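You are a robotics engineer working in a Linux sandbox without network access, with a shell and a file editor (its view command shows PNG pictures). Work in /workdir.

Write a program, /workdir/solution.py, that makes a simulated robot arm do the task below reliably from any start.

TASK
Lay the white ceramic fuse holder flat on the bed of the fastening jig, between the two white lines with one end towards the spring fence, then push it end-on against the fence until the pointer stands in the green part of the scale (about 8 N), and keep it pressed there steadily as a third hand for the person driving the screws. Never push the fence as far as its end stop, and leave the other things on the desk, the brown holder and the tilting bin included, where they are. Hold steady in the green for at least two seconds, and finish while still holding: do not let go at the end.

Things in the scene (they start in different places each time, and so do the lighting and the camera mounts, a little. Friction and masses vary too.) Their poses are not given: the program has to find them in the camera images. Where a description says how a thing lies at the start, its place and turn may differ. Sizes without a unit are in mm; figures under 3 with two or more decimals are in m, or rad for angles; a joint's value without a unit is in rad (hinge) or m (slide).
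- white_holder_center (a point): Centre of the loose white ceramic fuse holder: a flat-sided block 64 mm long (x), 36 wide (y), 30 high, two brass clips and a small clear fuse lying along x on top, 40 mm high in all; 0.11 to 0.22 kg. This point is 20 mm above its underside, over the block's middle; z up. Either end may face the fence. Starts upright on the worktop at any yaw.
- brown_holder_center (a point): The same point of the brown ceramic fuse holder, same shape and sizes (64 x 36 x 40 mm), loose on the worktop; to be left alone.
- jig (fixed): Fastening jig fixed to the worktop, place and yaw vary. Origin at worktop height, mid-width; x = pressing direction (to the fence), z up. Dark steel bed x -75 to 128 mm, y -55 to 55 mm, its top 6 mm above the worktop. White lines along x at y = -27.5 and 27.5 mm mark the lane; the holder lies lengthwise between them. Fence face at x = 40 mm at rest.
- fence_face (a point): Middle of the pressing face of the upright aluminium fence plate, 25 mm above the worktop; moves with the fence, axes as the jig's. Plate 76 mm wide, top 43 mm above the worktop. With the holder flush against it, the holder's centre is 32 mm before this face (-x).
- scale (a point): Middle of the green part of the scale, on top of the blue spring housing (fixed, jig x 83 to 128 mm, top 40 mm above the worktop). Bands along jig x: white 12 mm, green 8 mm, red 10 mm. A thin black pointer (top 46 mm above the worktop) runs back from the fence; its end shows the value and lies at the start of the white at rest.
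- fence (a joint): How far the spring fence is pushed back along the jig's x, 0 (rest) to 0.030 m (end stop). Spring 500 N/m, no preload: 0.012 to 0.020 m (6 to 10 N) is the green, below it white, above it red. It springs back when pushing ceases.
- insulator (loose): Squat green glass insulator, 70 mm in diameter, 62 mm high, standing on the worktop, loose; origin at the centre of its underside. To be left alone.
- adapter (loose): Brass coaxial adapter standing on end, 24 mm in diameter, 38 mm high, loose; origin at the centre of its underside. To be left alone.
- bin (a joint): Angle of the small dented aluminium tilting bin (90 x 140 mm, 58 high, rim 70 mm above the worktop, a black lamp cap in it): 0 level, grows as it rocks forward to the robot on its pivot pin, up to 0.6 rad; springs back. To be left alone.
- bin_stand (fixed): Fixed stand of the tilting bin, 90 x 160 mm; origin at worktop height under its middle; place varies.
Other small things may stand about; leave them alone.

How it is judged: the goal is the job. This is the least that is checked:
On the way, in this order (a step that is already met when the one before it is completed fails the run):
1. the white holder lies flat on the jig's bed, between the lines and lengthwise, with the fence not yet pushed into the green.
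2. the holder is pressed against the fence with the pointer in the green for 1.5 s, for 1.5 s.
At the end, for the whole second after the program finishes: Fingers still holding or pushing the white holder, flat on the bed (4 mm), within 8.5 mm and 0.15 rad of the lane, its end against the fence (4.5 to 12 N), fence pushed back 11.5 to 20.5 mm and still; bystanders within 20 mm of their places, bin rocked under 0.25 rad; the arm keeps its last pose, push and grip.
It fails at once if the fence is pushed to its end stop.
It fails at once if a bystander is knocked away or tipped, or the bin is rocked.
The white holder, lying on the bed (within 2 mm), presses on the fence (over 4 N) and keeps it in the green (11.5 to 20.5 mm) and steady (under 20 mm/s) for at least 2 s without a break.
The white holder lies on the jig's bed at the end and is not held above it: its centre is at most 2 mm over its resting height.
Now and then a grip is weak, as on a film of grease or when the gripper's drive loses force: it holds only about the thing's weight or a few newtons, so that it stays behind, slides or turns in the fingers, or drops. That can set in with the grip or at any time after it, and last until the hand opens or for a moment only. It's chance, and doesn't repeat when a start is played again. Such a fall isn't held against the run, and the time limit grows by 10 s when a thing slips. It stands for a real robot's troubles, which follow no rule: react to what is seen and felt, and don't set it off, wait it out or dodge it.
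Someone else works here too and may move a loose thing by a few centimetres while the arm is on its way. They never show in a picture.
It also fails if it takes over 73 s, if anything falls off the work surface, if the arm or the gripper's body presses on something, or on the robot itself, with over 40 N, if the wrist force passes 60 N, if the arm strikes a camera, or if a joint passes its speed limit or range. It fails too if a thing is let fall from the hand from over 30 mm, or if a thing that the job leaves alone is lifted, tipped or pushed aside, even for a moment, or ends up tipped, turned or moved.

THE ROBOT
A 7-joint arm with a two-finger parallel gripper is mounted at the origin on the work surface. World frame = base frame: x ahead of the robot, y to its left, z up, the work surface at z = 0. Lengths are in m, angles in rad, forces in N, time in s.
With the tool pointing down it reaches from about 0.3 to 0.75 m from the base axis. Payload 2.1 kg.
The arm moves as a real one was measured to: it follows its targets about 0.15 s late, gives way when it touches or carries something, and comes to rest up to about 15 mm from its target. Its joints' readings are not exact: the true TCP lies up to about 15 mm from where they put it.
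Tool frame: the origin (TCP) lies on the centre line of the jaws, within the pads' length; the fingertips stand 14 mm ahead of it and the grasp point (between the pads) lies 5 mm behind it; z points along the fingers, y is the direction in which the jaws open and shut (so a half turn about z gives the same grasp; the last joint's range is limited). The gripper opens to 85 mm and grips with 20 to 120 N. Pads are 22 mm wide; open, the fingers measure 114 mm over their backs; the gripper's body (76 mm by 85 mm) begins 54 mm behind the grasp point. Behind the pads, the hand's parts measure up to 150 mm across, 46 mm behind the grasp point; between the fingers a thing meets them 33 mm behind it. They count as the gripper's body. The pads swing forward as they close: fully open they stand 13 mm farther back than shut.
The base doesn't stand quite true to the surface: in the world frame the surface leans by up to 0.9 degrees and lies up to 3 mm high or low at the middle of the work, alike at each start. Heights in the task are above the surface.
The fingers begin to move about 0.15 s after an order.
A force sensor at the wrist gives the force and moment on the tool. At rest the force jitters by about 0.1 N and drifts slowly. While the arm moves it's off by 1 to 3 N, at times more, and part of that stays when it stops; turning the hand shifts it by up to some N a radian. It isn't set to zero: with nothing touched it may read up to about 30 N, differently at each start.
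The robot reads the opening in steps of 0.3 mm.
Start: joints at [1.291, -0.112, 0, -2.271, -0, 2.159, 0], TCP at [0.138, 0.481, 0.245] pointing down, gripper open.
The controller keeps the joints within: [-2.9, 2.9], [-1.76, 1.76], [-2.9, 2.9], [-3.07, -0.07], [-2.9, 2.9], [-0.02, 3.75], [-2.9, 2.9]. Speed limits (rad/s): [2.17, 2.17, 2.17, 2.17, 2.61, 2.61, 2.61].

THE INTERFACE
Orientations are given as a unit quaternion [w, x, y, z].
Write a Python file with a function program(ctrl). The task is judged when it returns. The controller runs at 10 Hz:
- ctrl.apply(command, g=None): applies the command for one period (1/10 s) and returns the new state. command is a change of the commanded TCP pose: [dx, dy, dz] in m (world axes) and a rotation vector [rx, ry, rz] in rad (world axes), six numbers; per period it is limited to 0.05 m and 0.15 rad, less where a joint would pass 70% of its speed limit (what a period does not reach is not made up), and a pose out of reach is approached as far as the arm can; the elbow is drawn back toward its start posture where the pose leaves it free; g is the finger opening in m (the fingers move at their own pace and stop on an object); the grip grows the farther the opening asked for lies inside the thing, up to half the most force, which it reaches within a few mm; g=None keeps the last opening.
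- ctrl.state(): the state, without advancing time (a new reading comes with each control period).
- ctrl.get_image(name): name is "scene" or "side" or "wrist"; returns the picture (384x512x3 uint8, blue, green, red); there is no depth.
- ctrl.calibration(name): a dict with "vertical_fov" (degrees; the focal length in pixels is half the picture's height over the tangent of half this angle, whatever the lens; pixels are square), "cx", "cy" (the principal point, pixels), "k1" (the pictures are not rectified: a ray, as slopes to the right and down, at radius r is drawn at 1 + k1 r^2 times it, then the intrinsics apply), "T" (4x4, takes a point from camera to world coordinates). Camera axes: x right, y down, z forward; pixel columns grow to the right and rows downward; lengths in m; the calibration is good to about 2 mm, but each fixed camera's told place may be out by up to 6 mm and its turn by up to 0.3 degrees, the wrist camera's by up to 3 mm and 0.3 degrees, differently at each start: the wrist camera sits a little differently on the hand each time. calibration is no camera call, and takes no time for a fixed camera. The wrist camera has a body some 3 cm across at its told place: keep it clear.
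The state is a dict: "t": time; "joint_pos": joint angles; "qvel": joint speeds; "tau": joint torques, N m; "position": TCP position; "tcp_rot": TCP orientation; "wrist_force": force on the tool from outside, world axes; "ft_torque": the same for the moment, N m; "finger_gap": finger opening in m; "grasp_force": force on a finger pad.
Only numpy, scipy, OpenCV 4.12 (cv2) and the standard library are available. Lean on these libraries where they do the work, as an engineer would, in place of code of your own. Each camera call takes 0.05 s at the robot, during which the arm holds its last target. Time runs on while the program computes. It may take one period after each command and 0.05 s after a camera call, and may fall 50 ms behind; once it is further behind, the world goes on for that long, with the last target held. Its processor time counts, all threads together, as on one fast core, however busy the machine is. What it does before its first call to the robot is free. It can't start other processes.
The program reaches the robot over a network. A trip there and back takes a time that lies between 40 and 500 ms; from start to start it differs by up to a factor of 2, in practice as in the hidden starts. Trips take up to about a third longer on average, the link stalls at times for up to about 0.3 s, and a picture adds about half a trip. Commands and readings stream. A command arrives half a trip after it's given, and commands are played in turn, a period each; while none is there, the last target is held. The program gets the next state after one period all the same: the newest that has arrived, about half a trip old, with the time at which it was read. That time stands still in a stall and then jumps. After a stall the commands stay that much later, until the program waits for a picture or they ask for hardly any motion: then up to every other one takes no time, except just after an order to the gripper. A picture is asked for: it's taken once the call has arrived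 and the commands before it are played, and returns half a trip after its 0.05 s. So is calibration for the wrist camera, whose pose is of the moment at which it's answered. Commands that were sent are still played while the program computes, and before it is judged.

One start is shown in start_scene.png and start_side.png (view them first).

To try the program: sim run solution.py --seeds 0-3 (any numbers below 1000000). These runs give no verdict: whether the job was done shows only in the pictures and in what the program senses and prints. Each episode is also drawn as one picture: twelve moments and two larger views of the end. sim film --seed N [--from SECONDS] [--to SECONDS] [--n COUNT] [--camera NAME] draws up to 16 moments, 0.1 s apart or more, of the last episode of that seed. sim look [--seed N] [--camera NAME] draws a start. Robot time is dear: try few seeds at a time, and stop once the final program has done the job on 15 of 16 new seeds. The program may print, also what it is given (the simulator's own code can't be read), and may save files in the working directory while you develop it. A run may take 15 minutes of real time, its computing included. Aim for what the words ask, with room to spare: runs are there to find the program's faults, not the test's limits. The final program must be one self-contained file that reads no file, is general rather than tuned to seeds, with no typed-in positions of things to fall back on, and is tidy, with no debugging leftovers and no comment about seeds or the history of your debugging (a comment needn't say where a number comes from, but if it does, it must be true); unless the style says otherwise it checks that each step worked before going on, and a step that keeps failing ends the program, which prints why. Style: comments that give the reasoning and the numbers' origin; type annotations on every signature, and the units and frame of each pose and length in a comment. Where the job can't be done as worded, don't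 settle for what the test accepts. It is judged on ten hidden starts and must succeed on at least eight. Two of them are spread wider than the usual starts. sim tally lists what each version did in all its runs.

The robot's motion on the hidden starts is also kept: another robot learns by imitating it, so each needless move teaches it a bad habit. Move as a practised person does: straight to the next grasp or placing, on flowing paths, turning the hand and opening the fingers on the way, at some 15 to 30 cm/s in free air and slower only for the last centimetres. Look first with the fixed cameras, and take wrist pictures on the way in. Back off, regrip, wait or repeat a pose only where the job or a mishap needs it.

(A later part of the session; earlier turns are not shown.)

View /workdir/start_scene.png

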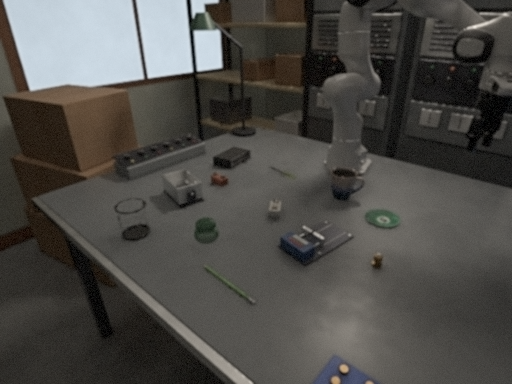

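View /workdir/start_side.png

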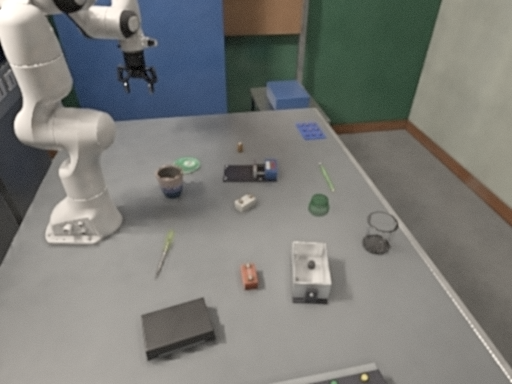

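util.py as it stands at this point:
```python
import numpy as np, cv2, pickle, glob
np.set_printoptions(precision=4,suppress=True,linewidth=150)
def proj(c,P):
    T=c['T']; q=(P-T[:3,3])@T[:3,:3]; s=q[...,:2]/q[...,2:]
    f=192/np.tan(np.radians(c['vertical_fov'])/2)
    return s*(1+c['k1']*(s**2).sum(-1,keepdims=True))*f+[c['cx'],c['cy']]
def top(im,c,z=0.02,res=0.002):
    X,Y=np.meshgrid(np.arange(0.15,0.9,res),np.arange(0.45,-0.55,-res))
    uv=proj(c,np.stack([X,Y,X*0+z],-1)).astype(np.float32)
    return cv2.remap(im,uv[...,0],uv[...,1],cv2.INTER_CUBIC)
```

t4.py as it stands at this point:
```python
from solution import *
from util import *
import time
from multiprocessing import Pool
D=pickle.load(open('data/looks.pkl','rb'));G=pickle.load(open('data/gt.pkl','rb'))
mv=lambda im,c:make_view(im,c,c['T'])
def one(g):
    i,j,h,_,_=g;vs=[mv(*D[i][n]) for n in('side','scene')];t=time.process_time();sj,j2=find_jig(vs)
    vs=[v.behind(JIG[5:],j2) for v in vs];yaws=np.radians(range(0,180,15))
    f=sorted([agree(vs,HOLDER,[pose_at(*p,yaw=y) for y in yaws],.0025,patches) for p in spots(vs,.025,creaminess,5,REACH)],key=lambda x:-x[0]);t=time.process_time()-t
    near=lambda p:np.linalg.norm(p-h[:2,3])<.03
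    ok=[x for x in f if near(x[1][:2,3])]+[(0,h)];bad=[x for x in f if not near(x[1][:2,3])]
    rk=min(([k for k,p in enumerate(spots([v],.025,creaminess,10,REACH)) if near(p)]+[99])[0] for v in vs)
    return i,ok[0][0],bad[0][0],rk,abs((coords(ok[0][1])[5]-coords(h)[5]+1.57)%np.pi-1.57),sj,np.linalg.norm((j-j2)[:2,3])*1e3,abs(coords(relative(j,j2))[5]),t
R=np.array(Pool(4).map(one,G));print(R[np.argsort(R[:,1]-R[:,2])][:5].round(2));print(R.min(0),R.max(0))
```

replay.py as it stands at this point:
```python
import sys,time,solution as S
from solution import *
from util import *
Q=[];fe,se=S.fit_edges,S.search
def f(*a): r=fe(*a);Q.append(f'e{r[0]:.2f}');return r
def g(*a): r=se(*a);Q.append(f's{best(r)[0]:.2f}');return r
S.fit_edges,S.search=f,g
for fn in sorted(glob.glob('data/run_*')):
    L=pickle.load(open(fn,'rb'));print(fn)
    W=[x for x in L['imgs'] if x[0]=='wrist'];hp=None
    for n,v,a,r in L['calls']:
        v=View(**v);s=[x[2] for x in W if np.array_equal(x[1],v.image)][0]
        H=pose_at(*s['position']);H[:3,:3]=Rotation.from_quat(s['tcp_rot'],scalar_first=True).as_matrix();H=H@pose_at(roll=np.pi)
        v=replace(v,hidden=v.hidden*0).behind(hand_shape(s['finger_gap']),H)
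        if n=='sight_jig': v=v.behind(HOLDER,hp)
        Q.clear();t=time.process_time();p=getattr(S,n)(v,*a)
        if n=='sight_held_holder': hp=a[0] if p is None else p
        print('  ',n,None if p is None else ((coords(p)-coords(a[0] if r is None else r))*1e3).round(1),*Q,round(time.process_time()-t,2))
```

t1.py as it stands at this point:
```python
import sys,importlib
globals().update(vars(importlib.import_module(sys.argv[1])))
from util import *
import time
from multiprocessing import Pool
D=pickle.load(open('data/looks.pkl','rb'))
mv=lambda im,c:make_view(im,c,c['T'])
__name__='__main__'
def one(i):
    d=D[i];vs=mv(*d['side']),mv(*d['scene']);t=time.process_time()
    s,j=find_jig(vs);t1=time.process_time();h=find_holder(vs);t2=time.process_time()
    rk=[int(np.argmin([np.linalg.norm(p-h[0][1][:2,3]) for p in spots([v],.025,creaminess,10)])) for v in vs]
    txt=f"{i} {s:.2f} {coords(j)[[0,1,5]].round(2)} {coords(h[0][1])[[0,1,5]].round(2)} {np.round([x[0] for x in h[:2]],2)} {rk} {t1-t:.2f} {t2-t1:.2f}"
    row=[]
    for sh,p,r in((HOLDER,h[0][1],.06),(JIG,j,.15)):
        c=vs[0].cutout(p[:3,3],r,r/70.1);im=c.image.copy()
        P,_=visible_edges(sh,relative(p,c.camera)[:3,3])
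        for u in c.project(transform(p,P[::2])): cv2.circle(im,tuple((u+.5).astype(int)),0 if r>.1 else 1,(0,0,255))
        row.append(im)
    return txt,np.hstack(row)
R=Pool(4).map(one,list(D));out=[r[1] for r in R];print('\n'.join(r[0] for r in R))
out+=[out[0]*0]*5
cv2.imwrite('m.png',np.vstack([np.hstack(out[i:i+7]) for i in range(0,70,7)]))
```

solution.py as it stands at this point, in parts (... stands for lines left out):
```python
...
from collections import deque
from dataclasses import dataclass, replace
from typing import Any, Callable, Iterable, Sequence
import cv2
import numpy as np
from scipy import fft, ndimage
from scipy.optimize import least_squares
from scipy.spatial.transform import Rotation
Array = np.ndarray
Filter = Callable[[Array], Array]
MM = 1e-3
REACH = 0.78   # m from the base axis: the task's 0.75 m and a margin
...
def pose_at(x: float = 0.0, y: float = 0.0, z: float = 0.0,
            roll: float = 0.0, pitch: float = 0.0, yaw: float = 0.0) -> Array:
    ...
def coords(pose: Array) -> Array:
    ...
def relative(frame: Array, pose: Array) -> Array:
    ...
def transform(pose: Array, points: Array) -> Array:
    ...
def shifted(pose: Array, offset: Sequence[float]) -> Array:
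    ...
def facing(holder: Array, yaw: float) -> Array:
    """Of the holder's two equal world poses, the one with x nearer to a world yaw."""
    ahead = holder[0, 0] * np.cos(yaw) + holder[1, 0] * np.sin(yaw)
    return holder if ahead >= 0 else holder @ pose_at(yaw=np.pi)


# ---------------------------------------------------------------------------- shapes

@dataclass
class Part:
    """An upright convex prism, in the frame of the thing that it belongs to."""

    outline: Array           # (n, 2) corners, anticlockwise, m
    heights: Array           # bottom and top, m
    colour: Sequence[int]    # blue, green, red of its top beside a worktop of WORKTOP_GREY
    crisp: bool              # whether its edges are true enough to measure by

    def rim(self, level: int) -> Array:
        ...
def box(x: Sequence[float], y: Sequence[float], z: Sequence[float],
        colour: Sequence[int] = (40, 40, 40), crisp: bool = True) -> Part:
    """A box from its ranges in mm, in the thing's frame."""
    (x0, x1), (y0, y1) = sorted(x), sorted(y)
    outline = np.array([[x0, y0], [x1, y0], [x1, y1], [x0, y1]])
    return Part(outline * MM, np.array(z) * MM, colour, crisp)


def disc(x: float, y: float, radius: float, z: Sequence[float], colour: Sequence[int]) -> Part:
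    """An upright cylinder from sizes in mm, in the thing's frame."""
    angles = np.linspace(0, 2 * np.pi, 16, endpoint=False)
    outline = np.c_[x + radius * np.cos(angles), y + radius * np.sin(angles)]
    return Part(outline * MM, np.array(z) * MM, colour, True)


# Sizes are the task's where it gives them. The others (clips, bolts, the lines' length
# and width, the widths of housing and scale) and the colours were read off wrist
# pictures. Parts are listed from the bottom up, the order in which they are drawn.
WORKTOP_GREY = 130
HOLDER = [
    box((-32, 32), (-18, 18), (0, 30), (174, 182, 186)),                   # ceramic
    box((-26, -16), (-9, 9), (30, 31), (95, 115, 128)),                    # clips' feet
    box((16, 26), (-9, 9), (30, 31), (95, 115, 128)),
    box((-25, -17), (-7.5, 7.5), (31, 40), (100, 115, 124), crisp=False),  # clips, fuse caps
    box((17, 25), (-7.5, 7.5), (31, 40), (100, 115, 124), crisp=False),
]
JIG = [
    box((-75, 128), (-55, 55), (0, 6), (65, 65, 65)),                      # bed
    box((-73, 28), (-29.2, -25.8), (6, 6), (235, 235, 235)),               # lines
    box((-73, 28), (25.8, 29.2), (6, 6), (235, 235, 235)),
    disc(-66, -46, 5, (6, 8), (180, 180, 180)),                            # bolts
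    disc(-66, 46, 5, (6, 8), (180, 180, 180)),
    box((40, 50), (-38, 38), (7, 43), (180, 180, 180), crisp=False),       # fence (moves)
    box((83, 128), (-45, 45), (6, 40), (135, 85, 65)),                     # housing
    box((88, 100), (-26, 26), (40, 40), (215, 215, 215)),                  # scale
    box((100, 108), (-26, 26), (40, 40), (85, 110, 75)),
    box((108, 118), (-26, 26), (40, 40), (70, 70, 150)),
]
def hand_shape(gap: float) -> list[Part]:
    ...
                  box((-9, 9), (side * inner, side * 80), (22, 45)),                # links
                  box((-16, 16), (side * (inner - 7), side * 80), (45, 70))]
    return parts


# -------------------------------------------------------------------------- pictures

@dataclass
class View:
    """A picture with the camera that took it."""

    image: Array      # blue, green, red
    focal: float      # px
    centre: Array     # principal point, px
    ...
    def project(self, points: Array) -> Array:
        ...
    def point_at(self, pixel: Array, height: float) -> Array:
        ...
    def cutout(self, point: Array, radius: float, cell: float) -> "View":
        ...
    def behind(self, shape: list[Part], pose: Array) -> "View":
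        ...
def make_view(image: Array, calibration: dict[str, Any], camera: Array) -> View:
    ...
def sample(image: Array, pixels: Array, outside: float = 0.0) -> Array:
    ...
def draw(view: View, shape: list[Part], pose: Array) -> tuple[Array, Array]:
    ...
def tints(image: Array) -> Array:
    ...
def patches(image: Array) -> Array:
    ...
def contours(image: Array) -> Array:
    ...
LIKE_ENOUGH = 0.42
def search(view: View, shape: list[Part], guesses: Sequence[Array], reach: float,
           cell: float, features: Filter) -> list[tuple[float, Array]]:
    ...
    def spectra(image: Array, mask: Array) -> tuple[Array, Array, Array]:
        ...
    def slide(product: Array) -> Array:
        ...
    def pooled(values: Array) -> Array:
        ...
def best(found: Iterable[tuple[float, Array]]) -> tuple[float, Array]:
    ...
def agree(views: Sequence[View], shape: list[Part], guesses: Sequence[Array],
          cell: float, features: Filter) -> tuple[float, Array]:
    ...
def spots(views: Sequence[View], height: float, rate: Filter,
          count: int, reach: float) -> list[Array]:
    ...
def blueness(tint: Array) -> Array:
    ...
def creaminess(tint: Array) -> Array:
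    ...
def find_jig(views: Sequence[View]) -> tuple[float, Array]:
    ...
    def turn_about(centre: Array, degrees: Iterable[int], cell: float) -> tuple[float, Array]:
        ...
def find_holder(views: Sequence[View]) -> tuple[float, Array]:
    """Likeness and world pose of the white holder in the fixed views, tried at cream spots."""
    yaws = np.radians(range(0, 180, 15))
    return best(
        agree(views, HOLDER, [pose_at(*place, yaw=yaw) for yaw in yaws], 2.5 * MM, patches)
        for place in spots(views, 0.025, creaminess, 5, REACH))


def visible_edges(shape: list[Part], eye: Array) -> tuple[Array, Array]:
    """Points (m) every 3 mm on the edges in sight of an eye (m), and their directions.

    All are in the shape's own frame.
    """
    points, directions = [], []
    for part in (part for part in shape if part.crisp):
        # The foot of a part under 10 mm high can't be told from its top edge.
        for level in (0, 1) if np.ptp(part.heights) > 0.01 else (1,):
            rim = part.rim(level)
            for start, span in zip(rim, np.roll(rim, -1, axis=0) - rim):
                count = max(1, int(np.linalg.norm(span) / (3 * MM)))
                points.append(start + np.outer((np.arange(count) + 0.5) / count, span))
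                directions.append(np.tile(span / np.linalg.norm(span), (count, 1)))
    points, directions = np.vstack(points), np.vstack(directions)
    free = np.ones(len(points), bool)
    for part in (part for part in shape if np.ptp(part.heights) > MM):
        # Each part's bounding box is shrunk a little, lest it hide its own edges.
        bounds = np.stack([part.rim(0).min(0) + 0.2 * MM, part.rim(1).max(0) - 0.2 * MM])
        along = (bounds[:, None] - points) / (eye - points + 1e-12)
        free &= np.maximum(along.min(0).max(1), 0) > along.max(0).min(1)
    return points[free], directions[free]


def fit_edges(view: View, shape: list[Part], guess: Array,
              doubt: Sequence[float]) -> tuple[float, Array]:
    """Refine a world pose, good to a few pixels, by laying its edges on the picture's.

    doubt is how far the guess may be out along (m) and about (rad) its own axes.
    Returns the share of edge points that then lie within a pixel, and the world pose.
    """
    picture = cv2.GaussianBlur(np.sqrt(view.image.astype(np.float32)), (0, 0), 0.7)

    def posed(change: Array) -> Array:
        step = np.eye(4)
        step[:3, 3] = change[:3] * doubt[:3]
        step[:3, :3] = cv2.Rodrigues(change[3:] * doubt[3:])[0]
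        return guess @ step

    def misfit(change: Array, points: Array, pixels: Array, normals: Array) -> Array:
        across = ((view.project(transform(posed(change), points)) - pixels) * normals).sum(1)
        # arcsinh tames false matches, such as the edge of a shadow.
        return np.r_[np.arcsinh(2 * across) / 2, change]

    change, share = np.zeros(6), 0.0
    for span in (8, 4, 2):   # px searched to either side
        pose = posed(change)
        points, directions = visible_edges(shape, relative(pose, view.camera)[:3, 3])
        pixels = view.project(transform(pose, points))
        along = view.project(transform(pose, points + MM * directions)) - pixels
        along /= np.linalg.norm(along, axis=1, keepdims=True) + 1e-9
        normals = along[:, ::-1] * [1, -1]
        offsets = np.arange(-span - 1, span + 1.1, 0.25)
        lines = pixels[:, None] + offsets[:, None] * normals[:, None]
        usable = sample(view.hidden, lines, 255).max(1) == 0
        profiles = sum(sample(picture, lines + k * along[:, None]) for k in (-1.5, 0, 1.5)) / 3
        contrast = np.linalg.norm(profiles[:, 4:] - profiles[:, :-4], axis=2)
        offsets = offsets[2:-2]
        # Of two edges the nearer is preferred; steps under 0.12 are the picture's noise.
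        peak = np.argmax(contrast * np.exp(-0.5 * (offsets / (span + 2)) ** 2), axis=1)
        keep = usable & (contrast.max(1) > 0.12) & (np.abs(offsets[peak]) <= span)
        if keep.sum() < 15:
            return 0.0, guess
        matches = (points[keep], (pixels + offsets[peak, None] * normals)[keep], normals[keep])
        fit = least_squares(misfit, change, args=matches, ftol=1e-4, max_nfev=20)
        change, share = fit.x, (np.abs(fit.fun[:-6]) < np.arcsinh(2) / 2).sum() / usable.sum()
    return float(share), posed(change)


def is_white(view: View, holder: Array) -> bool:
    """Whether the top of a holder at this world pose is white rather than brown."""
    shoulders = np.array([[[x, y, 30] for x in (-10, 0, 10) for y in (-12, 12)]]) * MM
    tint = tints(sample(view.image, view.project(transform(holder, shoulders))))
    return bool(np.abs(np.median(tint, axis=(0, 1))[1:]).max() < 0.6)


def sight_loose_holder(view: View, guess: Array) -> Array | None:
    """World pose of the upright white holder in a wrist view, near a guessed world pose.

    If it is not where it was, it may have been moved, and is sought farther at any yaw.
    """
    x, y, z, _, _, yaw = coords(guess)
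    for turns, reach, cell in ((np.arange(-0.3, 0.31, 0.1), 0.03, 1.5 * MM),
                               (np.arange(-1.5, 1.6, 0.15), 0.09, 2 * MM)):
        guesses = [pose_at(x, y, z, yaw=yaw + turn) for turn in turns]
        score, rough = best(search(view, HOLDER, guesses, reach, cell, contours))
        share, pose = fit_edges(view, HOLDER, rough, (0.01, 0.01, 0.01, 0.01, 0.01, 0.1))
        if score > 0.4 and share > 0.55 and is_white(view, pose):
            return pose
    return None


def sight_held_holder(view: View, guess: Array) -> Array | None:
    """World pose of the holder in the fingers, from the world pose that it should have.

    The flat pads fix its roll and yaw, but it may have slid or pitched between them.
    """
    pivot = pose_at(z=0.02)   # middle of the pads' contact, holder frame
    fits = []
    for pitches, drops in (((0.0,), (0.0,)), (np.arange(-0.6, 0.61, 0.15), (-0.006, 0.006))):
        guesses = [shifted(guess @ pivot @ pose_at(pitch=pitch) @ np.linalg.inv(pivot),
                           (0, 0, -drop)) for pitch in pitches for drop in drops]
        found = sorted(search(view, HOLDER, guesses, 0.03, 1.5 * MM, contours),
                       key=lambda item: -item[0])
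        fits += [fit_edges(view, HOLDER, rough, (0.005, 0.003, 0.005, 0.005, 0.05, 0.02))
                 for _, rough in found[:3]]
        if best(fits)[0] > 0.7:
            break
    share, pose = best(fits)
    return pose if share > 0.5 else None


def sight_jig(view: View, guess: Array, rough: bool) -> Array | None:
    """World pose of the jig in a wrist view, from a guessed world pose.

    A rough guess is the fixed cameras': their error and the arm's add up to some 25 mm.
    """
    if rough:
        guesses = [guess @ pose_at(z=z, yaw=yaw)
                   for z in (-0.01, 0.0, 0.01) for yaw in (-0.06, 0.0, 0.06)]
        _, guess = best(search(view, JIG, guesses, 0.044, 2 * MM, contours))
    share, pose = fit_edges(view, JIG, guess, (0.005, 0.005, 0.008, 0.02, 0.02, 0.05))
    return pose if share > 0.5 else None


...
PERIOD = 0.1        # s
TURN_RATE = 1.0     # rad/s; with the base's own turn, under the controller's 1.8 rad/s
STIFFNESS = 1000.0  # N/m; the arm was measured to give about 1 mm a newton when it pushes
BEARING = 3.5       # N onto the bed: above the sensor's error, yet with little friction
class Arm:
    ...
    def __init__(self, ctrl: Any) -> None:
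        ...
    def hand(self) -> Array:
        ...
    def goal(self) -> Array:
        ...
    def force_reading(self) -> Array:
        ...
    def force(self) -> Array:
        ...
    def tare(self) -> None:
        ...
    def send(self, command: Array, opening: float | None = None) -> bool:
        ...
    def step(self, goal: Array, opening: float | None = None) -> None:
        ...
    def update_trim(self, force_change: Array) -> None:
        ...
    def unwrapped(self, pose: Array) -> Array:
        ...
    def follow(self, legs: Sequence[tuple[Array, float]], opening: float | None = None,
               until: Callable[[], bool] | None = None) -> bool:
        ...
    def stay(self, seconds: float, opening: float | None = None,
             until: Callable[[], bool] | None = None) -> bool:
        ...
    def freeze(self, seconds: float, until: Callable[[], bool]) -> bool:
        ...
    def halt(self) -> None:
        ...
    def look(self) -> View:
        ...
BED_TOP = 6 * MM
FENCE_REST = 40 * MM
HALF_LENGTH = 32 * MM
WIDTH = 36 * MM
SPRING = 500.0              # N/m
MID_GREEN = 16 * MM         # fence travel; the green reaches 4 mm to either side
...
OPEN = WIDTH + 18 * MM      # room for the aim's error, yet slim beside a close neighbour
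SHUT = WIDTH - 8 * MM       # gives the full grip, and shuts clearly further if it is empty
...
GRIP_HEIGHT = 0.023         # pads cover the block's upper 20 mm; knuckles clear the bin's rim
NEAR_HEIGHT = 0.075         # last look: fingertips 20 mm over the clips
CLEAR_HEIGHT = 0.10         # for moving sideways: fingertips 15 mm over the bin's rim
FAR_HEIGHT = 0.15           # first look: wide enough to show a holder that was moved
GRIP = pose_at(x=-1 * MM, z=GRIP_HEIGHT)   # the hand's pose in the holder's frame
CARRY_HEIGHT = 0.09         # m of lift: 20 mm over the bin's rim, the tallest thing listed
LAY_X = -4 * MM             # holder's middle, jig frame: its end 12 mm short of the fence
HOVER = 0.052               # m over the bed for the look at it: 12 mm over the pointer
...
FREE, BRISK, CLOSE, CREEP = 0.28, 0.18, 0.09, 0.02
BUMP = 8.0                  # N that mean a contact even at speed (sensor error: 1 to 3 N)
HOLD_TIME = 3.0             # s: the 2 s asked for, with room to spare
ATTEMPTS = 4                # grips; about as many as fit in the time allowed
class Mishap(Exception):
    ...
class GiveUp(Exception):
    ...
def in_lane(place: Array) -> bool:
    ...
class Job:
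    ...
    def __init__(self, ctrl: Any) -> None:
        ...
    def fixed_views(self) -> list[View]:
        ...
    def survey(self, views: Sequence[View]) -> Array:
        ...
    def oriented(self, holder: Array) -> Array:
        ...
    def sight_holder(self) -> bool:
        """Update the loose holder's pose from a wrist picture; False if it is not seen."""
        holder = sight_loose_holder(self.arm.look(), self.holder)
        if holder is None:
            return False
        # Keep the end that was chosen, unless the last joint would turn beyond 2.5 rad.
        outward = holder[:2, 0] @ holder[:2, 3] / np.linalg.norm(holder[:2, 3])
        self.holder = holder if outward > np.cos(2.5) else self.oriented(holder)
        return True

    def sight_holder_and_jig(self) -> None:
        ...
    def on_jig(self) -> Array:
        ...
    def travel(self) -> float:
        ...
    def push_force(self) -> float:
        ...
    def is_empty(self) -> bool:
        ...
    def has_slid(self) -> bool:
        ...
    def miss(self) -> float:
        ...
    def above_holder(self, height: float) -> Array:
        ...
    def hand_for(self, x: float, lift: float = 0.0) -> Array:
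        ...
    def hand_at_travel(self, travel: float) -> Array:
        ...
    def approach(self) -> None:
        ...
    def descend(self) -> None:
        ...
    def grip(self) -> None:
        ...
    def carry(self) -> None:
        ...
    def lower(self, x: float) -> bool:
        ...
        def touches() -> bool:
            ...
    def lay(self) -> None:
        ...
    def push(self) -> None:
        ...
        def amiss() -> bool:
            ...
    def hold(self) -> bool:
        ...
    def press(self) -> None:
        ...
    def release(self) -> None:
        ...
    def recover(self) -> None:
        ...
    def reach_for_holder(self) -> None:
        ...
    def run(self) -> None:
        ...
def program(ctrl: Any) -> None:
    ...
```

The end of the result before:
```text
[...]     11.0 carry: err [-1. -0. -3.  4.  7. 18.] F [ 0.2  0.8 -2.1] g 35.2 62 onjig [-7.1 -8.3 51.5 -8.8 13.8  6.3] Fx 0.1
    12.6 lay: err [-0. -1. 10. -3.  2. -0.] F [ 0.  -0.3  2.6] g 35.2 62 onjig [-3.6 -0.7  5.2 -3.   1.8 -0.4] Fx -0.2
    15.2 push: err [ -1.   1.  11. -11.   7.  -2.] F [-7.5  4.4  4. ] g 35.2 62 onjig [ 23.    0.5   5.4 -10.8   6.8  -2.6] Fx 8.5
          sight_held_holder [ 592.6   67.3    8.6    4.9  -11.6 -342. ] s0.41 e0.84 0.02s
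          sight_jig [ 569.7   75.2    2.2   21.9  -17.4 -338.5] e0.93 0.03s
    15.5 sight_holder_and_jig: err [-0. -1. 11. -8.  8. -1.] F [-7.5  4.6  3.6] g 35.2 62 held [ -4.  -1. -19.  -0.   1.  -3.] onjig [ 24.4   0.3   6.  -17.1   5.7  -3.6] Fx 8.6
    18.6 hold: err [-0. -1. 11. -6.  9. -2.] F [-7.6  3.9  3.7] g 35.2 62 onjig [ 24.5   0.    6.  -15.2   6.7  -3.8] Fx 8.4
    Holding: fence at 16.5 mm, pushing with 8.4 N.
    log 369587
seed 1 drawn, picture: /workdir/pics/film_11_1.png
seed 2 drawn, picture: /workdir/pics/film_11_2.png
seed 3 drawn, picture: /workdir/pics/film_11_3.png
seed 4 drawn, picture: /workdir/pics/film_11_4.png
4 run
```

```bash
cd /workdir; cat > zoom.py <<'E'
import sys
from solution import *
from util import *
out=[]
for name in sys.argv[1].split(','):
  L=pickle.load(open(f'data/run_{name}.pkl','rb'))
  for n,v,a,r in L['calls']:
    if n!='sight_held_holder': continue
    v=View(**v);p=sight_held_holder(v,*a) if len(sys.argv)>2 else r
    im=cv2.resize(v.image[140:370,165:295],None,fx=3,fy=3,interpolation=cv2.INTER_CUBIC)
    if p is not None:
      for u in v.project(transform(p,visible_edges(HOLDER,relative(p,v.camera)[:3,3])[0])): cv2.circle(im,tuple(((u-[165,140]+.5)*3).astype(int)),1,(0,0,255),-1)
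    out.append(im)
out=out[:10];out+=[out[0]*0]*(-len(out)%5)
cv2.imwrite('m.png',np.vstack([np.hstack(out[i:i+5]) for i in range(0,len(out),5)]))
E
python3 zoom.py 353878,350266,333786,369587
```

View /workdir/m.png

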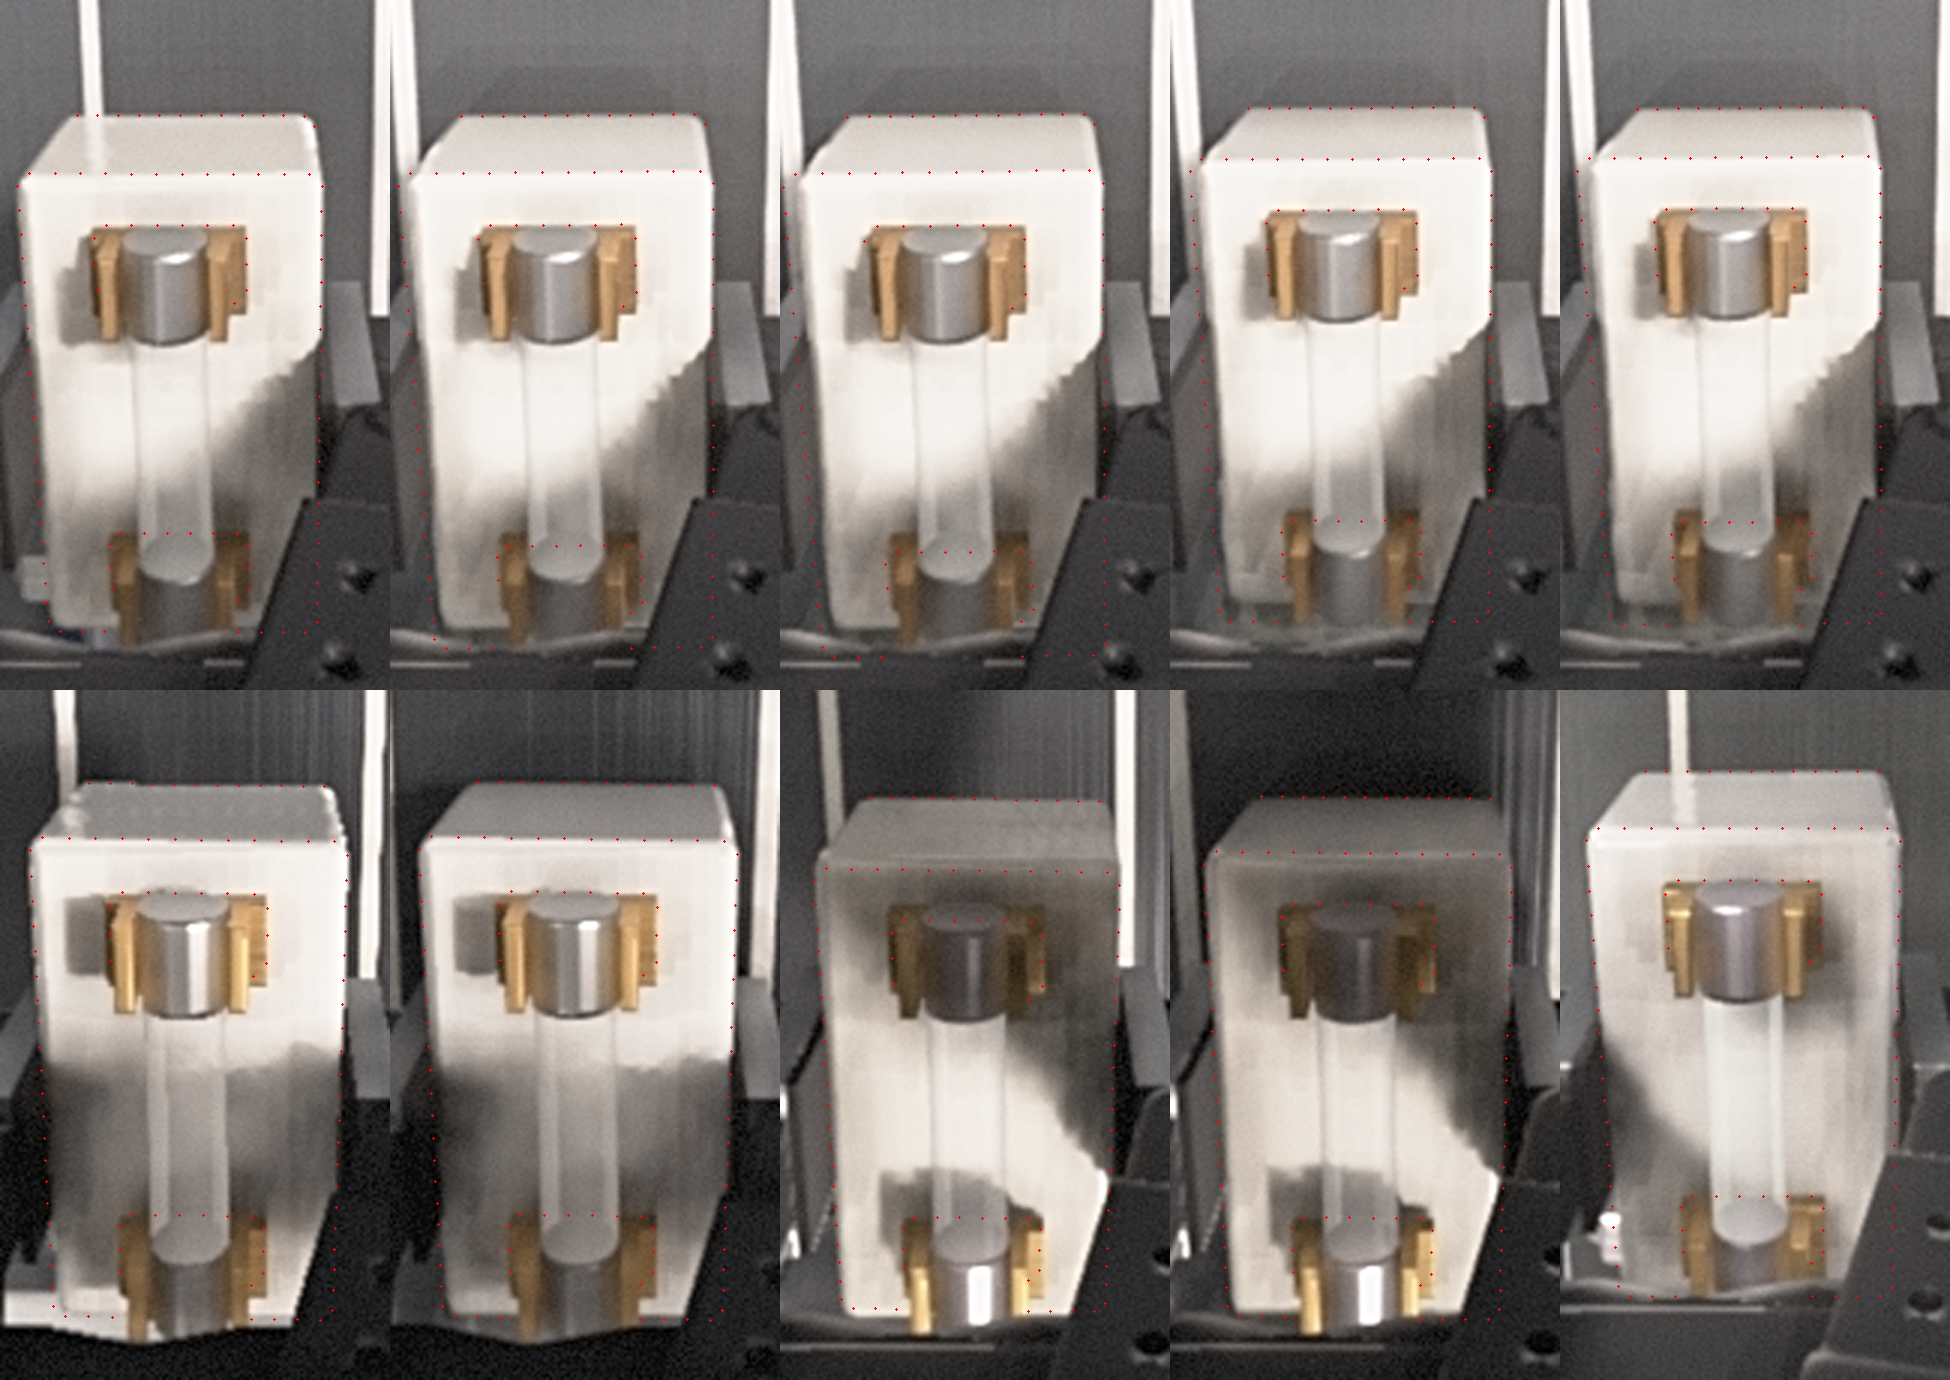

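```bash
cd /workdir; export OPENBLAS_NUM_THREADS=1; cat > ed.py <<'E'
s=open('/workdir/solution.py').read()
def between(a,b,new):
    global s
    i=s.index(a); j=s.index(b,i) if b else len(s); s=s[:i]+new+s[j:]; save()
def rep(a,b):
    global s
    assert a in s,a; s=s.replace(a,b); save()
def save(): open('/workdir/solution.py','w').write(s)
E
python3 - <<'E'
from ed import *
rep('''guess: Array,
              doubt: Sequence[float]) -> tuple[float, Array]:
    """Refine a world pose, good to a few pixels, by laying its edges on the picture's.
''','''guess: Array, doubt: Sequence[float],
              slack: int) -> tuple[float, Array]:
    """Refine a world pose, good to slack (px), by laying its edges on the picture's.
''')
rep('''    Returns the share of edge points that then lie within a pixel, and the world pose.
''','''    Returns the share of edge points that then lie within a pixel, and the world pose.
    The share is the worse of those of the lengthwise and of the crosswise edges, since
    the one kind still fits when a thing has slid along it.
''')
rep("for span in (8, 4, 2): ","for span in (slack, 3, 3): ")
rep("every 3 mm on","every 2 mm on"); rep("(span) / (3 * MM)","(span) / (2 * MM)")
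between("        # Of two edges the nearer","        if keep.sum() < 15",'''        # Steps under 0.15 are the picture's noise, and all from 0.6 up are plain edges,
        # of which the nearest wins: a bright line close by must not draw the fit away.
        is_peak = contrast == ndimage.maximum_filter1d(contrast, 17, axis=1)
        merit = is_peak * (contrast > 0.15) * np.minimum(contrast, 0.6)
        peak = np.argmax(merit * np.exp(-0.5 * (offsets / (span + 2)) ** 2), axis=1)
        keep = usable & (np.abs(offsets[peak]) <= span)
''')
between("        change, share = fit.x","def is_white",'''        change = fit.x
    keep[keep] = np.abs(fit.fun[:-6]) < np.arcsinh(2) / 2
    lengthwise = np.abs(directions[:, 0]) > 0.7
    share = min((keep & kind).sum() / max((usable & kind).sum(), 10)
                for kind in (lengthwise, ~lengthwise))
    return float(share), posed(change)


''')
rep("change, share = np.zeros(6), 0.0","change = np.zeros(6)")
rep("0.01, 0.01, 0.1))","0.005, 0.005, 0.1), 8)")
rep("0.02, 0.02, 0.05))","0.01, 0.01, 0.05), 8)")
between("    pivot = pose_at(z=0.02)","def sight_jig",'''    # Its height and pitch show only faintly, so they stand unless the picture refutes them.
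    _, slid = best(search(view, HOLDER, [guess], 0.03, MM, contours))
    share, pose = best(fit_edges(view, HOLDER, start, (3 * MM, 3 * MM, MM, 0.002, 0.003, 0.01), 4)
                       for start in (guess, slid))
    if share < 0.7:
        pivot = pose_at(z=0.02)   # middle of the pads' contact, holder frame
        guesses = [shifted(guess @ pivot @ pose_at(pitch=pitch) @ np.linalg.inv(pivot), (0, 0, z))
                   for pitch in np.arange(-0.6, 0.61, 0.12) for z in (-0.014, -0.007, 0.0, 0.007)]
        found = sorted(search(view, HOLDER, guesses, 0.03, MM, contours),
                       key=lambda item: -item[0])
        moved = best(fit_edges(view, HOLDER, start, (5 * MM, 3 * MM, 5 * MM, 0.002, 0.05, 0.01), 6)
                     for _, start in found[:8])
        if moved[0] > share + 0.1:
            share, pose = moved
    return pose if share > 0.4 else None


''')
E
cat > t6.py <<'E'
import sys,time,solution as S
from solution import *
from util import *
from multiprocessing import Pool
Q=[];fe=S.fit_edges
def f(*a): r=fe(*a);Q.append(r[0]);return r
S.fit_edges=f
def HH(s):
    H=pose_at(*s['position']);H[:3,:3]=Rotation.from_quat(s['tcp_rot'],scalar_first=True).as_matrix();return H@pose_at(roll=np.pi)
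def one(fn):
    L=pickle.load(open(fn,'rb'));o=[fn];W=[x for x in L['imgs'] if x[0]=='wrist'];held=None
    for n,v,a,r in L['calls']:
        v=View(**v);s=[x[2] for x in W if np.array_equal(x[1],v.image)][0];H=HH(s);Q.clear()
        if n=='sight_loose_holder':
            b=[x[1] for x in L['steps'] if x[1]['t']<s['t']][-1];p=S.sight_loose_holder(v,*a);held=None
            o.append(f"  loose {None if p is None else (coords(p)*1e3).round(1)} {np.round(Q,2)} moved {((s['position']-b['position'])*1e3).round(1)} dt {s['t']-b['t']:.2f}")
        if n=='sight_jig':
            p=S.sight_jig(v,*a);o.append(f"  jig {None if p is None else (coords(p)*1e3).round(1)} {np.round(Q,2)}")
        if n=='sight_held_holder':
            p=S.sight_held_holder(v,a[0] if held is None else H@held)
            if p is None: o.append(f'  held None {np.round(Q,2)}');continue
            held=relative(H,p);o.append(f"  held {(coords(held)*1e3).round(1)} {np.round(Q,2)}")
            if len(sys.argv)>1:
              e=[]
              for x,z,pt in((4,0,0),(15,0,0),(0,5,0),(0,11,0),(8,-6,0),(0,0,.1),(0,3,-.3)):
                q=S.sight_held_holder(v,p@pose_at(x*MM,0,z*MM+.02,0,pt)@pose_at(z=-.02));e.append(None if q is None else (coords(relative(p,q))[[0,2,4]]*1e3).round().astype(int).tolist())
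              o.append(f'        {e}')
    return '\n'.join(o)
print('\n'.join(Pool(4).map(one,sorted(glob.glob('data/run_*')))))
E
python3 t6.py p
```

```text
data/run_333786.pkl
  loose [ 552.4 -327.9   -2.9    0.2    0.8   45.4] [0.64] moved [ 10.7 -20.3  -6. ] dt 0.20
  loose [ 549.1 -321.    -2.1    0.5    1.6   51.3] [0.61] moved [ 1.5 -0.3 -8. ] dt 0.18
  held [  0.9  -0.7 -20.1   0.2  -9.8 -10. ] [0.46 0.43 0.55 0.54 0.62 0.6  0.5  0.42 0.54 0.51]
        [[0, 0, 0], None, [-1, 5, -3], [-1, 5, -13], [0, 0, 1], [0, 0, 0], [0, 0, 1]]
  jig [421.6 200.7   3.3  -3.4  13.1  43.2] [0.77]
  held [  0.6  -0.6 -19.7   0.4 -10.2 -13.3] [0.55 0.55 0.55 0.44 0.45 0.49 0.49 0.41 0.52 0.23]
        [[0, 0, 0], None, [-1, 4, -20], [-1, 3, -19], [1, -5, 1], [0, 0, -9], [0, 0, -14]]
  jig [420.2 201.6   6.9  23.1 -21.7  59.5] [0.73]
data/run_350266.pkl
  loose [ 433.8 -203.1   -4.3   -5.6   -2.8  375. ] [0.73] moved [  3.8 -23.   -5.7] dt 0.28
  loose [ 433.2 -199.    -8.1    1.2   -3.9  394. ] [0.68] moved [  6.6  -6.3 -28.2] dt 0.30
  held [ -2.   -0.3 -16.3   0.  -16.9 -13.9] [0.33 0.4  0.51 0.83 0.39 0.75 0.83 0.84 0.25 0.52]
        [[0, 0, 0], [-6, 1, -21], [-1, 3, -2], [0, 0, 0], [0, 0, -1], [0, 0, 1], [0, 0, 1]]
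  jig [ 516.5  218.4    5.3    5.8    8.4 -331.7] [0.78]
  held [ -2.2  -0.5 -16.2  -0.  -16.  -14.9] [0.77 0.77]
        [[0, 0, 1], [0, 5, -137], [-1, 3, -2], [0, 0, 2], [0, 0, 2], [7, 8, -259], [7, 8, -259]]
  jig None [0.17]
data/run_353878.pkl
  loose [ 620.4 -317.6   -0.6   -7.7   -0.7 1042.6] [0.58] moved [ 13.5 -17.1  -6. ] dt 0.19
  loose [ 615.8 -311.6   -1.1    0.7   -5.1 1053.8] [0.69] moved [ 2.6 -1.3 -8.5] dt 0.18
  held [  1.9  -2.6 -21.3  -0.3  -3.   -1.2] [0.33 0.8 ]
        [[0, 1, -2], [0, 5, -145], [-1, 3, -3], [0, 1, -9], [0, 1, -9], [0, 1, -9], [0, 1, -9]]
  jig [539.   86.4   5.1 -18.7  -4.  354.6] [0.82]
  held [  1.8  -2.5 -21.   -0.5  -5.4  -2.9] [0.77 0.77]
        [[0, 0, -2], [0, 0, -13], [-1, 5, -22], [-1, 5, -21], [-1, 5, -23], [-1, 5, -22], [-1, 5, -22]]
  jig [537.9  87.4   4.9 -18.3 -18.  356.2] [0.81]
  held [  1.9  -2.5 -21.   -0.7  -7.1  -3.3] [0.77 0.77]
        [[0, 0, -1], [-8, 6, -2], [0, 0, -7], [0, 0, -7], [0, 0, -7], [0, 0, -7], [0, 0, -8]]
  jig [538.   87.4   4.9 -15.5 -21.  355.1] [0.86]
  loose None [0.28 0.53] moved [2.2 0.4 4.3] dt 0.19
  held [  2.1  -2.6 -25.2  -0.1 -26.4  -6. ] [0.2  0.58 0.88 0.66 0.65 0.58 0.85 0.62 0.57 0.52]
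        [[0, 0, 0], [7, 8, -254], [-1, 4, -2], [0, 0, 0], [1, -2, 1], [0, 0, 2], [-1, 3, -7]]
  jig [538.3  86.8   5.3 -21.5 -21.  355.3] [0.81]
  held [  2.2  -2.6 -25.5  -0.2 -32.4  -6.8] [0.7  0.7  0.79 0.34 0.81 0.55 0.7  0.65 0.82 0.53]
        [[0, 0, 0], [0, 0, -3], [-1, 5, -2], [0, 0, 0], [0, -1, 3], [-1, 5, -7], [-1, 4, -6]]
  jig [537.7  87.5   5.2 -19.9 -21.7 356.3] [0.85]
data/run_354235.pkl
  loose [ 475.2 -366.6   -2.8   -0.2   -4.7 -730. ] [0.88] moved [  5.4 -23.   -5.7] dt 0.23
  loose [ 475.3 -360.2   -1.1    0.2   -7.8 -717.9] [0.65] moved [  4.8  -2.6 -12.6] dt 0.25
  held [ -3.9   0.2 -21.8  -0.2  -0.6   0.5] [0.73 0.73]
        [[0, 1, -3], None, [0, 1, -3], [7, 7, -181], [0, 1, -9], [7, 7, -182], [0, 1, -9]]
  jig None [0.4]
  held [ -4.1   0.3 -21.   -0.4  -4.    1.6] [0.73 0.73]
        [[0, 0, -3], None, [-1, 4, -4], [-8, 12, 0], [1, -5, 0], [6, 11, -245], [0, 0, -9]]
  jig [ 562.6   71.2    5.3   10.5  -17.8 -392.9] [0.62]
  held [ -4.1   0.4 -21.   -0.5  -6.8   3.6] [0.69 0.69 0.44 0.65 0.   0.65 0.77 0.73 0.55 0.45]
        [[0, 0, -2], None, [-1, 3, -4], [0, 0, -7], [1, -4, 0], [6, 10, -243], [7, 6, -240]]
  jig [ 562.5   71.3    5.3   12.6  -17.7 -392.9] [0.64]
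data/run_369587.pkl
  loose [ 456.5 -288.    -8.2   -8.1   -5.5  348.6] [0.69] moved [  8.4 -40.1 -10.6] dt 0.42
  loose [ 455.1 -285.7   -7.    -0.2  -10.   363.7] [0.78] moved [  5.4  -4.6 -22.5] dt 0.30
  held [ -3.5  -0.8 -19.   -0.1   6.4  -5.6] [0.47 0.41 0.84 0.69 0.71 0.31 0.52 0.35 0.44 0.66]
        [[0, 0, 0], [0, 4, -142], [-1, 3, -3], [0, 0, 0], [0, 0, 0], [0, 0, 0], [0, 0, 0]]
  jig [ 570.5   76.2    3.    11.1  -11.3 -340.2] [0.78]
  held [ -3.6  -0.7 -19.   -0.3   5.2  -5.7] [0.81 0.81]
        [[0, 0, -1], [-1, 8, -214], [-1, 4, -3], [0, 0, -4], [0, 0, -5], [-1, 3, -13], [0, 0, -4]]
  jig [ 569.7   75.2    2.3   21.6  -17.  -338.3] [0.71]
```

```bash
cd /workdir; export OPENBLAS_NUM_THREADS=1; python3 - <<'E'
from ed import *
rep("    crisp: bool              # whether its edges are true enough to measure by\n","    step: Sequence[float] | None   # how its edges show; None if they are no good to measure by\n")
rep("@dataclass\nclass Part:",'''# How much it speaks for a part's edge that the picture is lighter, darker or yellower
# inside it than outside.
LIGHTER, EITHER, BRASSY = (1.0, 0.3, 0.0), (1.0, 1.0, 0.0), (0.0, 0.15, 1.0)


@dataclass
class Part:''')
rep("(40, 40, 40), crisp: bool = True) -> Part:","(40, 40, 40), step: Sequence[float] | None = EITHER) -> Part:")
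rep("colour, crisp)","colour, step)"); rep("colour, True)","colour, EITHER)")
between("HOLDER = [","JIG = [",'''BRASS = (72, 112, 138)
HOLDER = [box((-32, 32), (-18, 18), (0, 30), (174, 182, 186), LIGHTER)] + [
    part for x in (-21, 21) for part in (
        box((x - 5, x + 5), (-9, 9), (30, 31), BRASS, BRASSY),             # clip's foot
        box((x - 4, x + 4), (-7, 7), (31, 39), BRASS, None),               # its jaws
        box((x - 5, x + 5), (-4.5, 4.5), (31, 40), (120, 120, 122), None))]   # fuse's cap
''')
rep("(235, 235, 235)),               # lines","(235, 235, 235), LIGHTER),      # lines"); rep("(235, 235, 235)),\n","(235, 235, 235), LIGHTER),\n")
rep("crisp=False),       # fence","None),              # fence")
rep("eye: Array) -> tuple[Array, Array]:","eye: Array) -> tuple[Array, Array, Array]:")
rep('''an eye (m), and their directions.

    All are in the shape's own frame.''','''an eye (m), in the shape's frame.

    With them come the edges' directions (the part lies to the left) and the parts' steps.''')
rep('''    points, directions = [], []
    for part in (part for part in shape if part.crisp):''','''    points, directions, steps = [], [], []
    for part in (part for part in shape if part.step is not None):''')
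rep("            rim = part.rim(level)\n","            rim = part.rim(1) if level else part.rim(0)[::-1]\n")
rep("    points, directions = np.vstack(points)","                steps += [part.step] * count\n    points, directions = np.vstack(points)")
rep("return points[free], directions[free]","return points[free], directions[free], np.array(steps)[free]")
rep('''    picture = cv2.GaussianBlur(np.sqrt(view.image.astype(np.float32)), (0, 0), 0.7)
''','''    # Brightness and yellowness; the root makes the noise alike in light and in shade.
    picture = cv2.transform(cv2.GaussianBlur(np.sqrt(view.image.astype(np.float32)), (0, 0), 0.7),
                            np.array([[0.6, 0.6, 0.6], [-3.0, 1.5, 1.5]]))
''')
rep("points, directions = visible_edges","points, directions, steps = visible_edges")
rep("normals = along[:, ::-1] * [1, -1]\n","normals = along[:, ::-1] * [1, -1]   # into the part\n")
between("        contrast = np.linalg.norm","        if keep.sum() < 15",'''        light, yellow = np.moveaxis(profiles[:, 4:] - profiles[:, :-4], -1, 0)
        contrast = (np.maximum(np.dstack([light, -light, yellow]), 0) * steps[:, None]).sum(-1)
        offsets = offsets[2:-2]
        # Of two edges the nearer is preferred; steps under 0.1 are the picture's noise.
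        is_peak = contrast == ndimage.maximum_filter1d(contrast, 9, axis=1)
        peak = np.argmax(is_peak * contrast * np.exp(-(offsets / span) ** 2), axis=1)
        keep = usable & (contrast.max(1) > 0.1) & (np.abs(offsets[peak]) <= span)
''')
E
sed -i 's/P,_=visible_edges(sh,relative(p,c.camera)\[:3,3\])/P=visible_edges(sh,relative(p,c.camera)[:3,3])[0]/' t1.py
python3 t6.py p; python3 t4.py; python3 replay.py | grep -o 'sight_[a-z]*\| s0\.[0-9]*' | tr '\n' ' '
```

```text
data/run_333786.pkl
  loose [ 552.1 -327.9   -1.9   -0.1   -2.1   43. ] [0.74] moved [ 10.7 -20.3  -6. ] dt 0.20
  loose [ 549.1 -321.    -2.     0.4    3.5   49.6] [0.68] moved [ 1.5 -0.3 -8. ] dt 0.18
  held [  0.7  -0.9 -21.1  -0.1  47.3 -15.1] [0.57 0.32 0.57 0.59 0.7  0.45 0.55 0.24 0.48 0.51]
        [[0, 1, -59], None, [-1, 4, -1], [10, 3, -270], [8, 8, -343], [0, 0, 6], [0, 0, 8]]
  jig [421.7 201.8   6.6  14.4  -6.7  56.4] [0.59]
  held [  0.4  -0.7 -20.5  -0.2  47.7 -17.3] [0.61 0.54 0.47 0.41 0.27 0.27 0.59 0.39 0.29 0.5 ]
        [[0, 2, -76], None, [0, 2, -75], [0, 2, -76], [1, -5, 0], [0, 2, -75], [0, 2, -75]]
  jig [420.2 201.6   7.   24.7 -23.2  59.9] [0.75]
data/run_350266.pkl
  loose [ 433.6 -203.1   -3.8   -5.5   -2.7  376.3] [0.77] moved [  3.8 -23.   -5.7] dt 0.28
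  loose [ 433.2 -199.    -8.1    1.    -3.3  393.1] [0.68] moved [  6.6  -6.3 -28.2] dt 0.30
  held [   4.9   -0.2   -8.1    3.4 -278.6  -11.1] [0.3  0.39 0.65 0.41 0.78 0.45 0.77 0.77 0.81 0.33]
        [[0, 1, 0], None, [-9, -5, 260], [0, 0, 1], [0, -2, 0], [0, 0, 0], [-9, -5, 261]]
  jig [ 516.5  218.4    5.2    5.     5.9 -331.9] [0.79]
  held [   4.7   -0.2   -8.1    4.  -277.7  -13.5] [0.79 0.79]
        [[0, 1, 1], [-8, -2, 146], [-9, -6, 263], [-9, -5, 263], [-9, -6, 262], [-9, -6, 263], [-9, -6, 264]]
  jig [ 515.9  215.8    5.4   -3.5   -7.1 -335.8] [0.53]
data/run_353878.pkl
  loose [ 620.5 -317.6   -0.6   -7.5    0.1 1040.9] [0.56] moved [ 13.5 -17.1  -6. ] dt 0.19
  loose [ 615.6 -312.    -0.5    0.4   -0.3 1054.3] [0.67] moved [ 2.6 -1.3 -8.5] dt 0.18
  held [  1.9  -2.7 -21.4  -0.3  -2.8  -0.7] [0.21 0.72]
        [[0, 1, -2], [0, 1, -12], [-1, 2, -3], [0, 1, -11], [0, 1, -9], [0, 1, -10], [0, 1, -9]]
  jig [539.   86.4   5.1 -18.5  -4.  354.6] [0.82]
  held [  1.7  -2.5 -19.7  -0.5 -16.2   2.2] [0.68 0.68 0.77 0.58 0.82 0.5  0.8  0.59 0.76 0.33]
        [[0, 0, 0], [-4, 1, -1], [-1, 4, -2], [0, 0, -1], [0, 0, -2], [0, 0, 1], [0, 1, -1]]
  jig [538.   87.4   4.9 -18.3 -17.2 356. ] [0.79]
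  held [  1.9  -2.5 -20.2  -0.7 -16.2   1.4] [0.8  0.83]
        [[0, 0, 0], [0, 0, -1], [0, 0, 0], [0, 0, 1], [0, 0, -2], [0, 0, 0], [0, 0, 2]]
  jig [538.   87.4   4.9 -14.1 -19.9 355. ] [0.86]
  loose [544.9  87.8  11.9   9.   -4.  356.8] [0.41 0.58] moved [2.2 0.4 4.3] dt 0.19
  held [  2.1  -2.6 -25.5  -0.  -25.3  -3.4] [0.27 0.62 0.85 0.38 0.82 0.5  0.79 0.57 0.7  0.44]
        [[0, 0, 0], [-1, 6, -142], [0, 0, 0], [0, 0, 0], [0, -2, 0], [0, 0, 0], [0, 0, 0]]
  jig [538.3  86.8   5.3 -21.4 -19.7 355.4] [0.77]
  held [  2.1  -2.7 -25.3  -0.1 -27.1  -3.7] [0.73 0.73]
        [[0, 0, -2], [0, 1, -9], [-1, 4, -3], [0, 0, -7], [1, -2, -1], [0, 0, -7], [0, 1, -6]]
  jig [537.7  87.5   5.1 -19.7 -20.7 356.3] [0.84]
data/run_354235.pkl
  loose [ 475.1 -366.6   -2.7   -0.    -4.8 -730.4] [0.91] moved [  5.4 -23.   -5.7] dt 0.23
  loose [ 475.4 -360.3   -1.3    0.3   -8.  -718.8] [0.63] moved [  4.8  -2.6 -12.6] dt 0.25
  held [ -3.9   0.2 -21.7  -0.2  -0.4  -0.3] [0.85 0.85]
        [[0, 1, -3], None, [0, 1, -3], [0, 1, -9], [0, 1, -9], [0, 1, -9], [6, 9, -250]]
  jig [ 564.6   70.7    6.6   -2.1   -5.7 -397.3] [0.6]
  held [ -4.2   0.3 -20.9  -0.3  -3.8   2.3] [0.85 0.85]
        [[0, 0, -3], None, [0, 1, -3], [0, 0, -11], [0, 0, -10], [0, 0, -10], [6, 9, -244]]
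  jig [ 562.5   71.2    5.3   10.6  -18.  -392.8] [0.62]
  held [ -4.    0.4 -21.1  -0.4  -6.8   1.4] [0.73 0.73]
        [[0, 0, -2], None, [-1, 3, -3], [7, 6, -239], [7, 6, -240], [0, 0, -9], [0, 0, -7]]
  jig [ 562.5   71.3    5.3   12.6  -17.7 -392.9] [0.64]
data/run_369587.pkl
  loose [ 456.6 -288.    -8.3   -8.    -4.2  348.8] [0.73] moved [  8.4 -40.1 -10.6] dt 0.42
  loose [ 455.2 -285.7   -7.2   -0.2   -9.7  362.8] [0.83] moved [  5.4  -4.6 -22.5] dt 0.30
  held [ -3.5  -0.7 -18.9  -0.    5.5  -2.2] [0.5  0.25 0.84 0.91 0.47 0.73 0.42 0.54 0.43 0.37]
        [[0, 0, 0], [0, 5, -143], [-1, 2, -1], [0, 0, 0], [0, -1, 0], [0, 0, 0], [0, 0, 1]]
  jig [ 570.5   76.2    3.    11.6  -11.1 -340.2] [0.79]
  held [ -3.6  -0.7 -18.8  -0.1   4.4  -3.3] [0.88 0.84]
        [[0, 0, -1], [0, 4, -139], [-1, 3, -2], [0, 0, -3], [0, 0, -4], [0, 0, -3], [0, 0, -2]]
  jig [ 569.7   75.2    2.3   21.6  -16.9 -338.3] [0.64]
[[24.    0.44  0.3   1.    0.    0.61  0.    0.    0.66]
 [37.    0.49  0.32  0.    0.    0.59  1.41  0.    0.57]
 [45.    0.52  0.34  0.    0.    0.72  0.    0.    0.58]
 [69.    0.56  0.37  0.    0.    0.71  0.    0.    0.62]
 [10.    0.55  0.34  0.    0.    0.63  0.    0.    0.6 ]]
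[-1.      0.4352  0.2713  0.      0.      0.5222  0.0001  0.      0.5242] [69.      0.7384  0.3877  2.      0.2618  0.7171  3.1407  0.      0.7161]
sight_loose  s0.74 sight_loose  s0.70 sight_held  s0.56  s0.61 sight_jig  s0.31 sight_held  s0.53  s0.57 sight_jig sight_loose  s0.67 sight_loose  s0.70 sight_held  s0.54  s0.58 sight_jig  s0.34 sight_held  s0.58 sight_jig sight_loose  s0.78 sight_loose  s0.76 sight_held  s0.63 sight_jig  s0.34 sight_held  s0.59 sight_jig sight_held  s0.56  s0.60 sight_jig sight_loose  s0.56  s0.55 sight_held  s0.60  s0.61 sight_jig sight_held  s0.58 sight_jig sight_loose  s0.64 sight_loose  s0.72 sight_held  s0.64 sight_jig  s0.38 sight_held  s0.60 sight_jig sight_held  s0.60 sight_jig sight_loose  s0.68 sight_loose  s0.74 sight_held  s0.60  s0.60 sight_jig  s0.37 sight_held  s0.58 sight_jig
```

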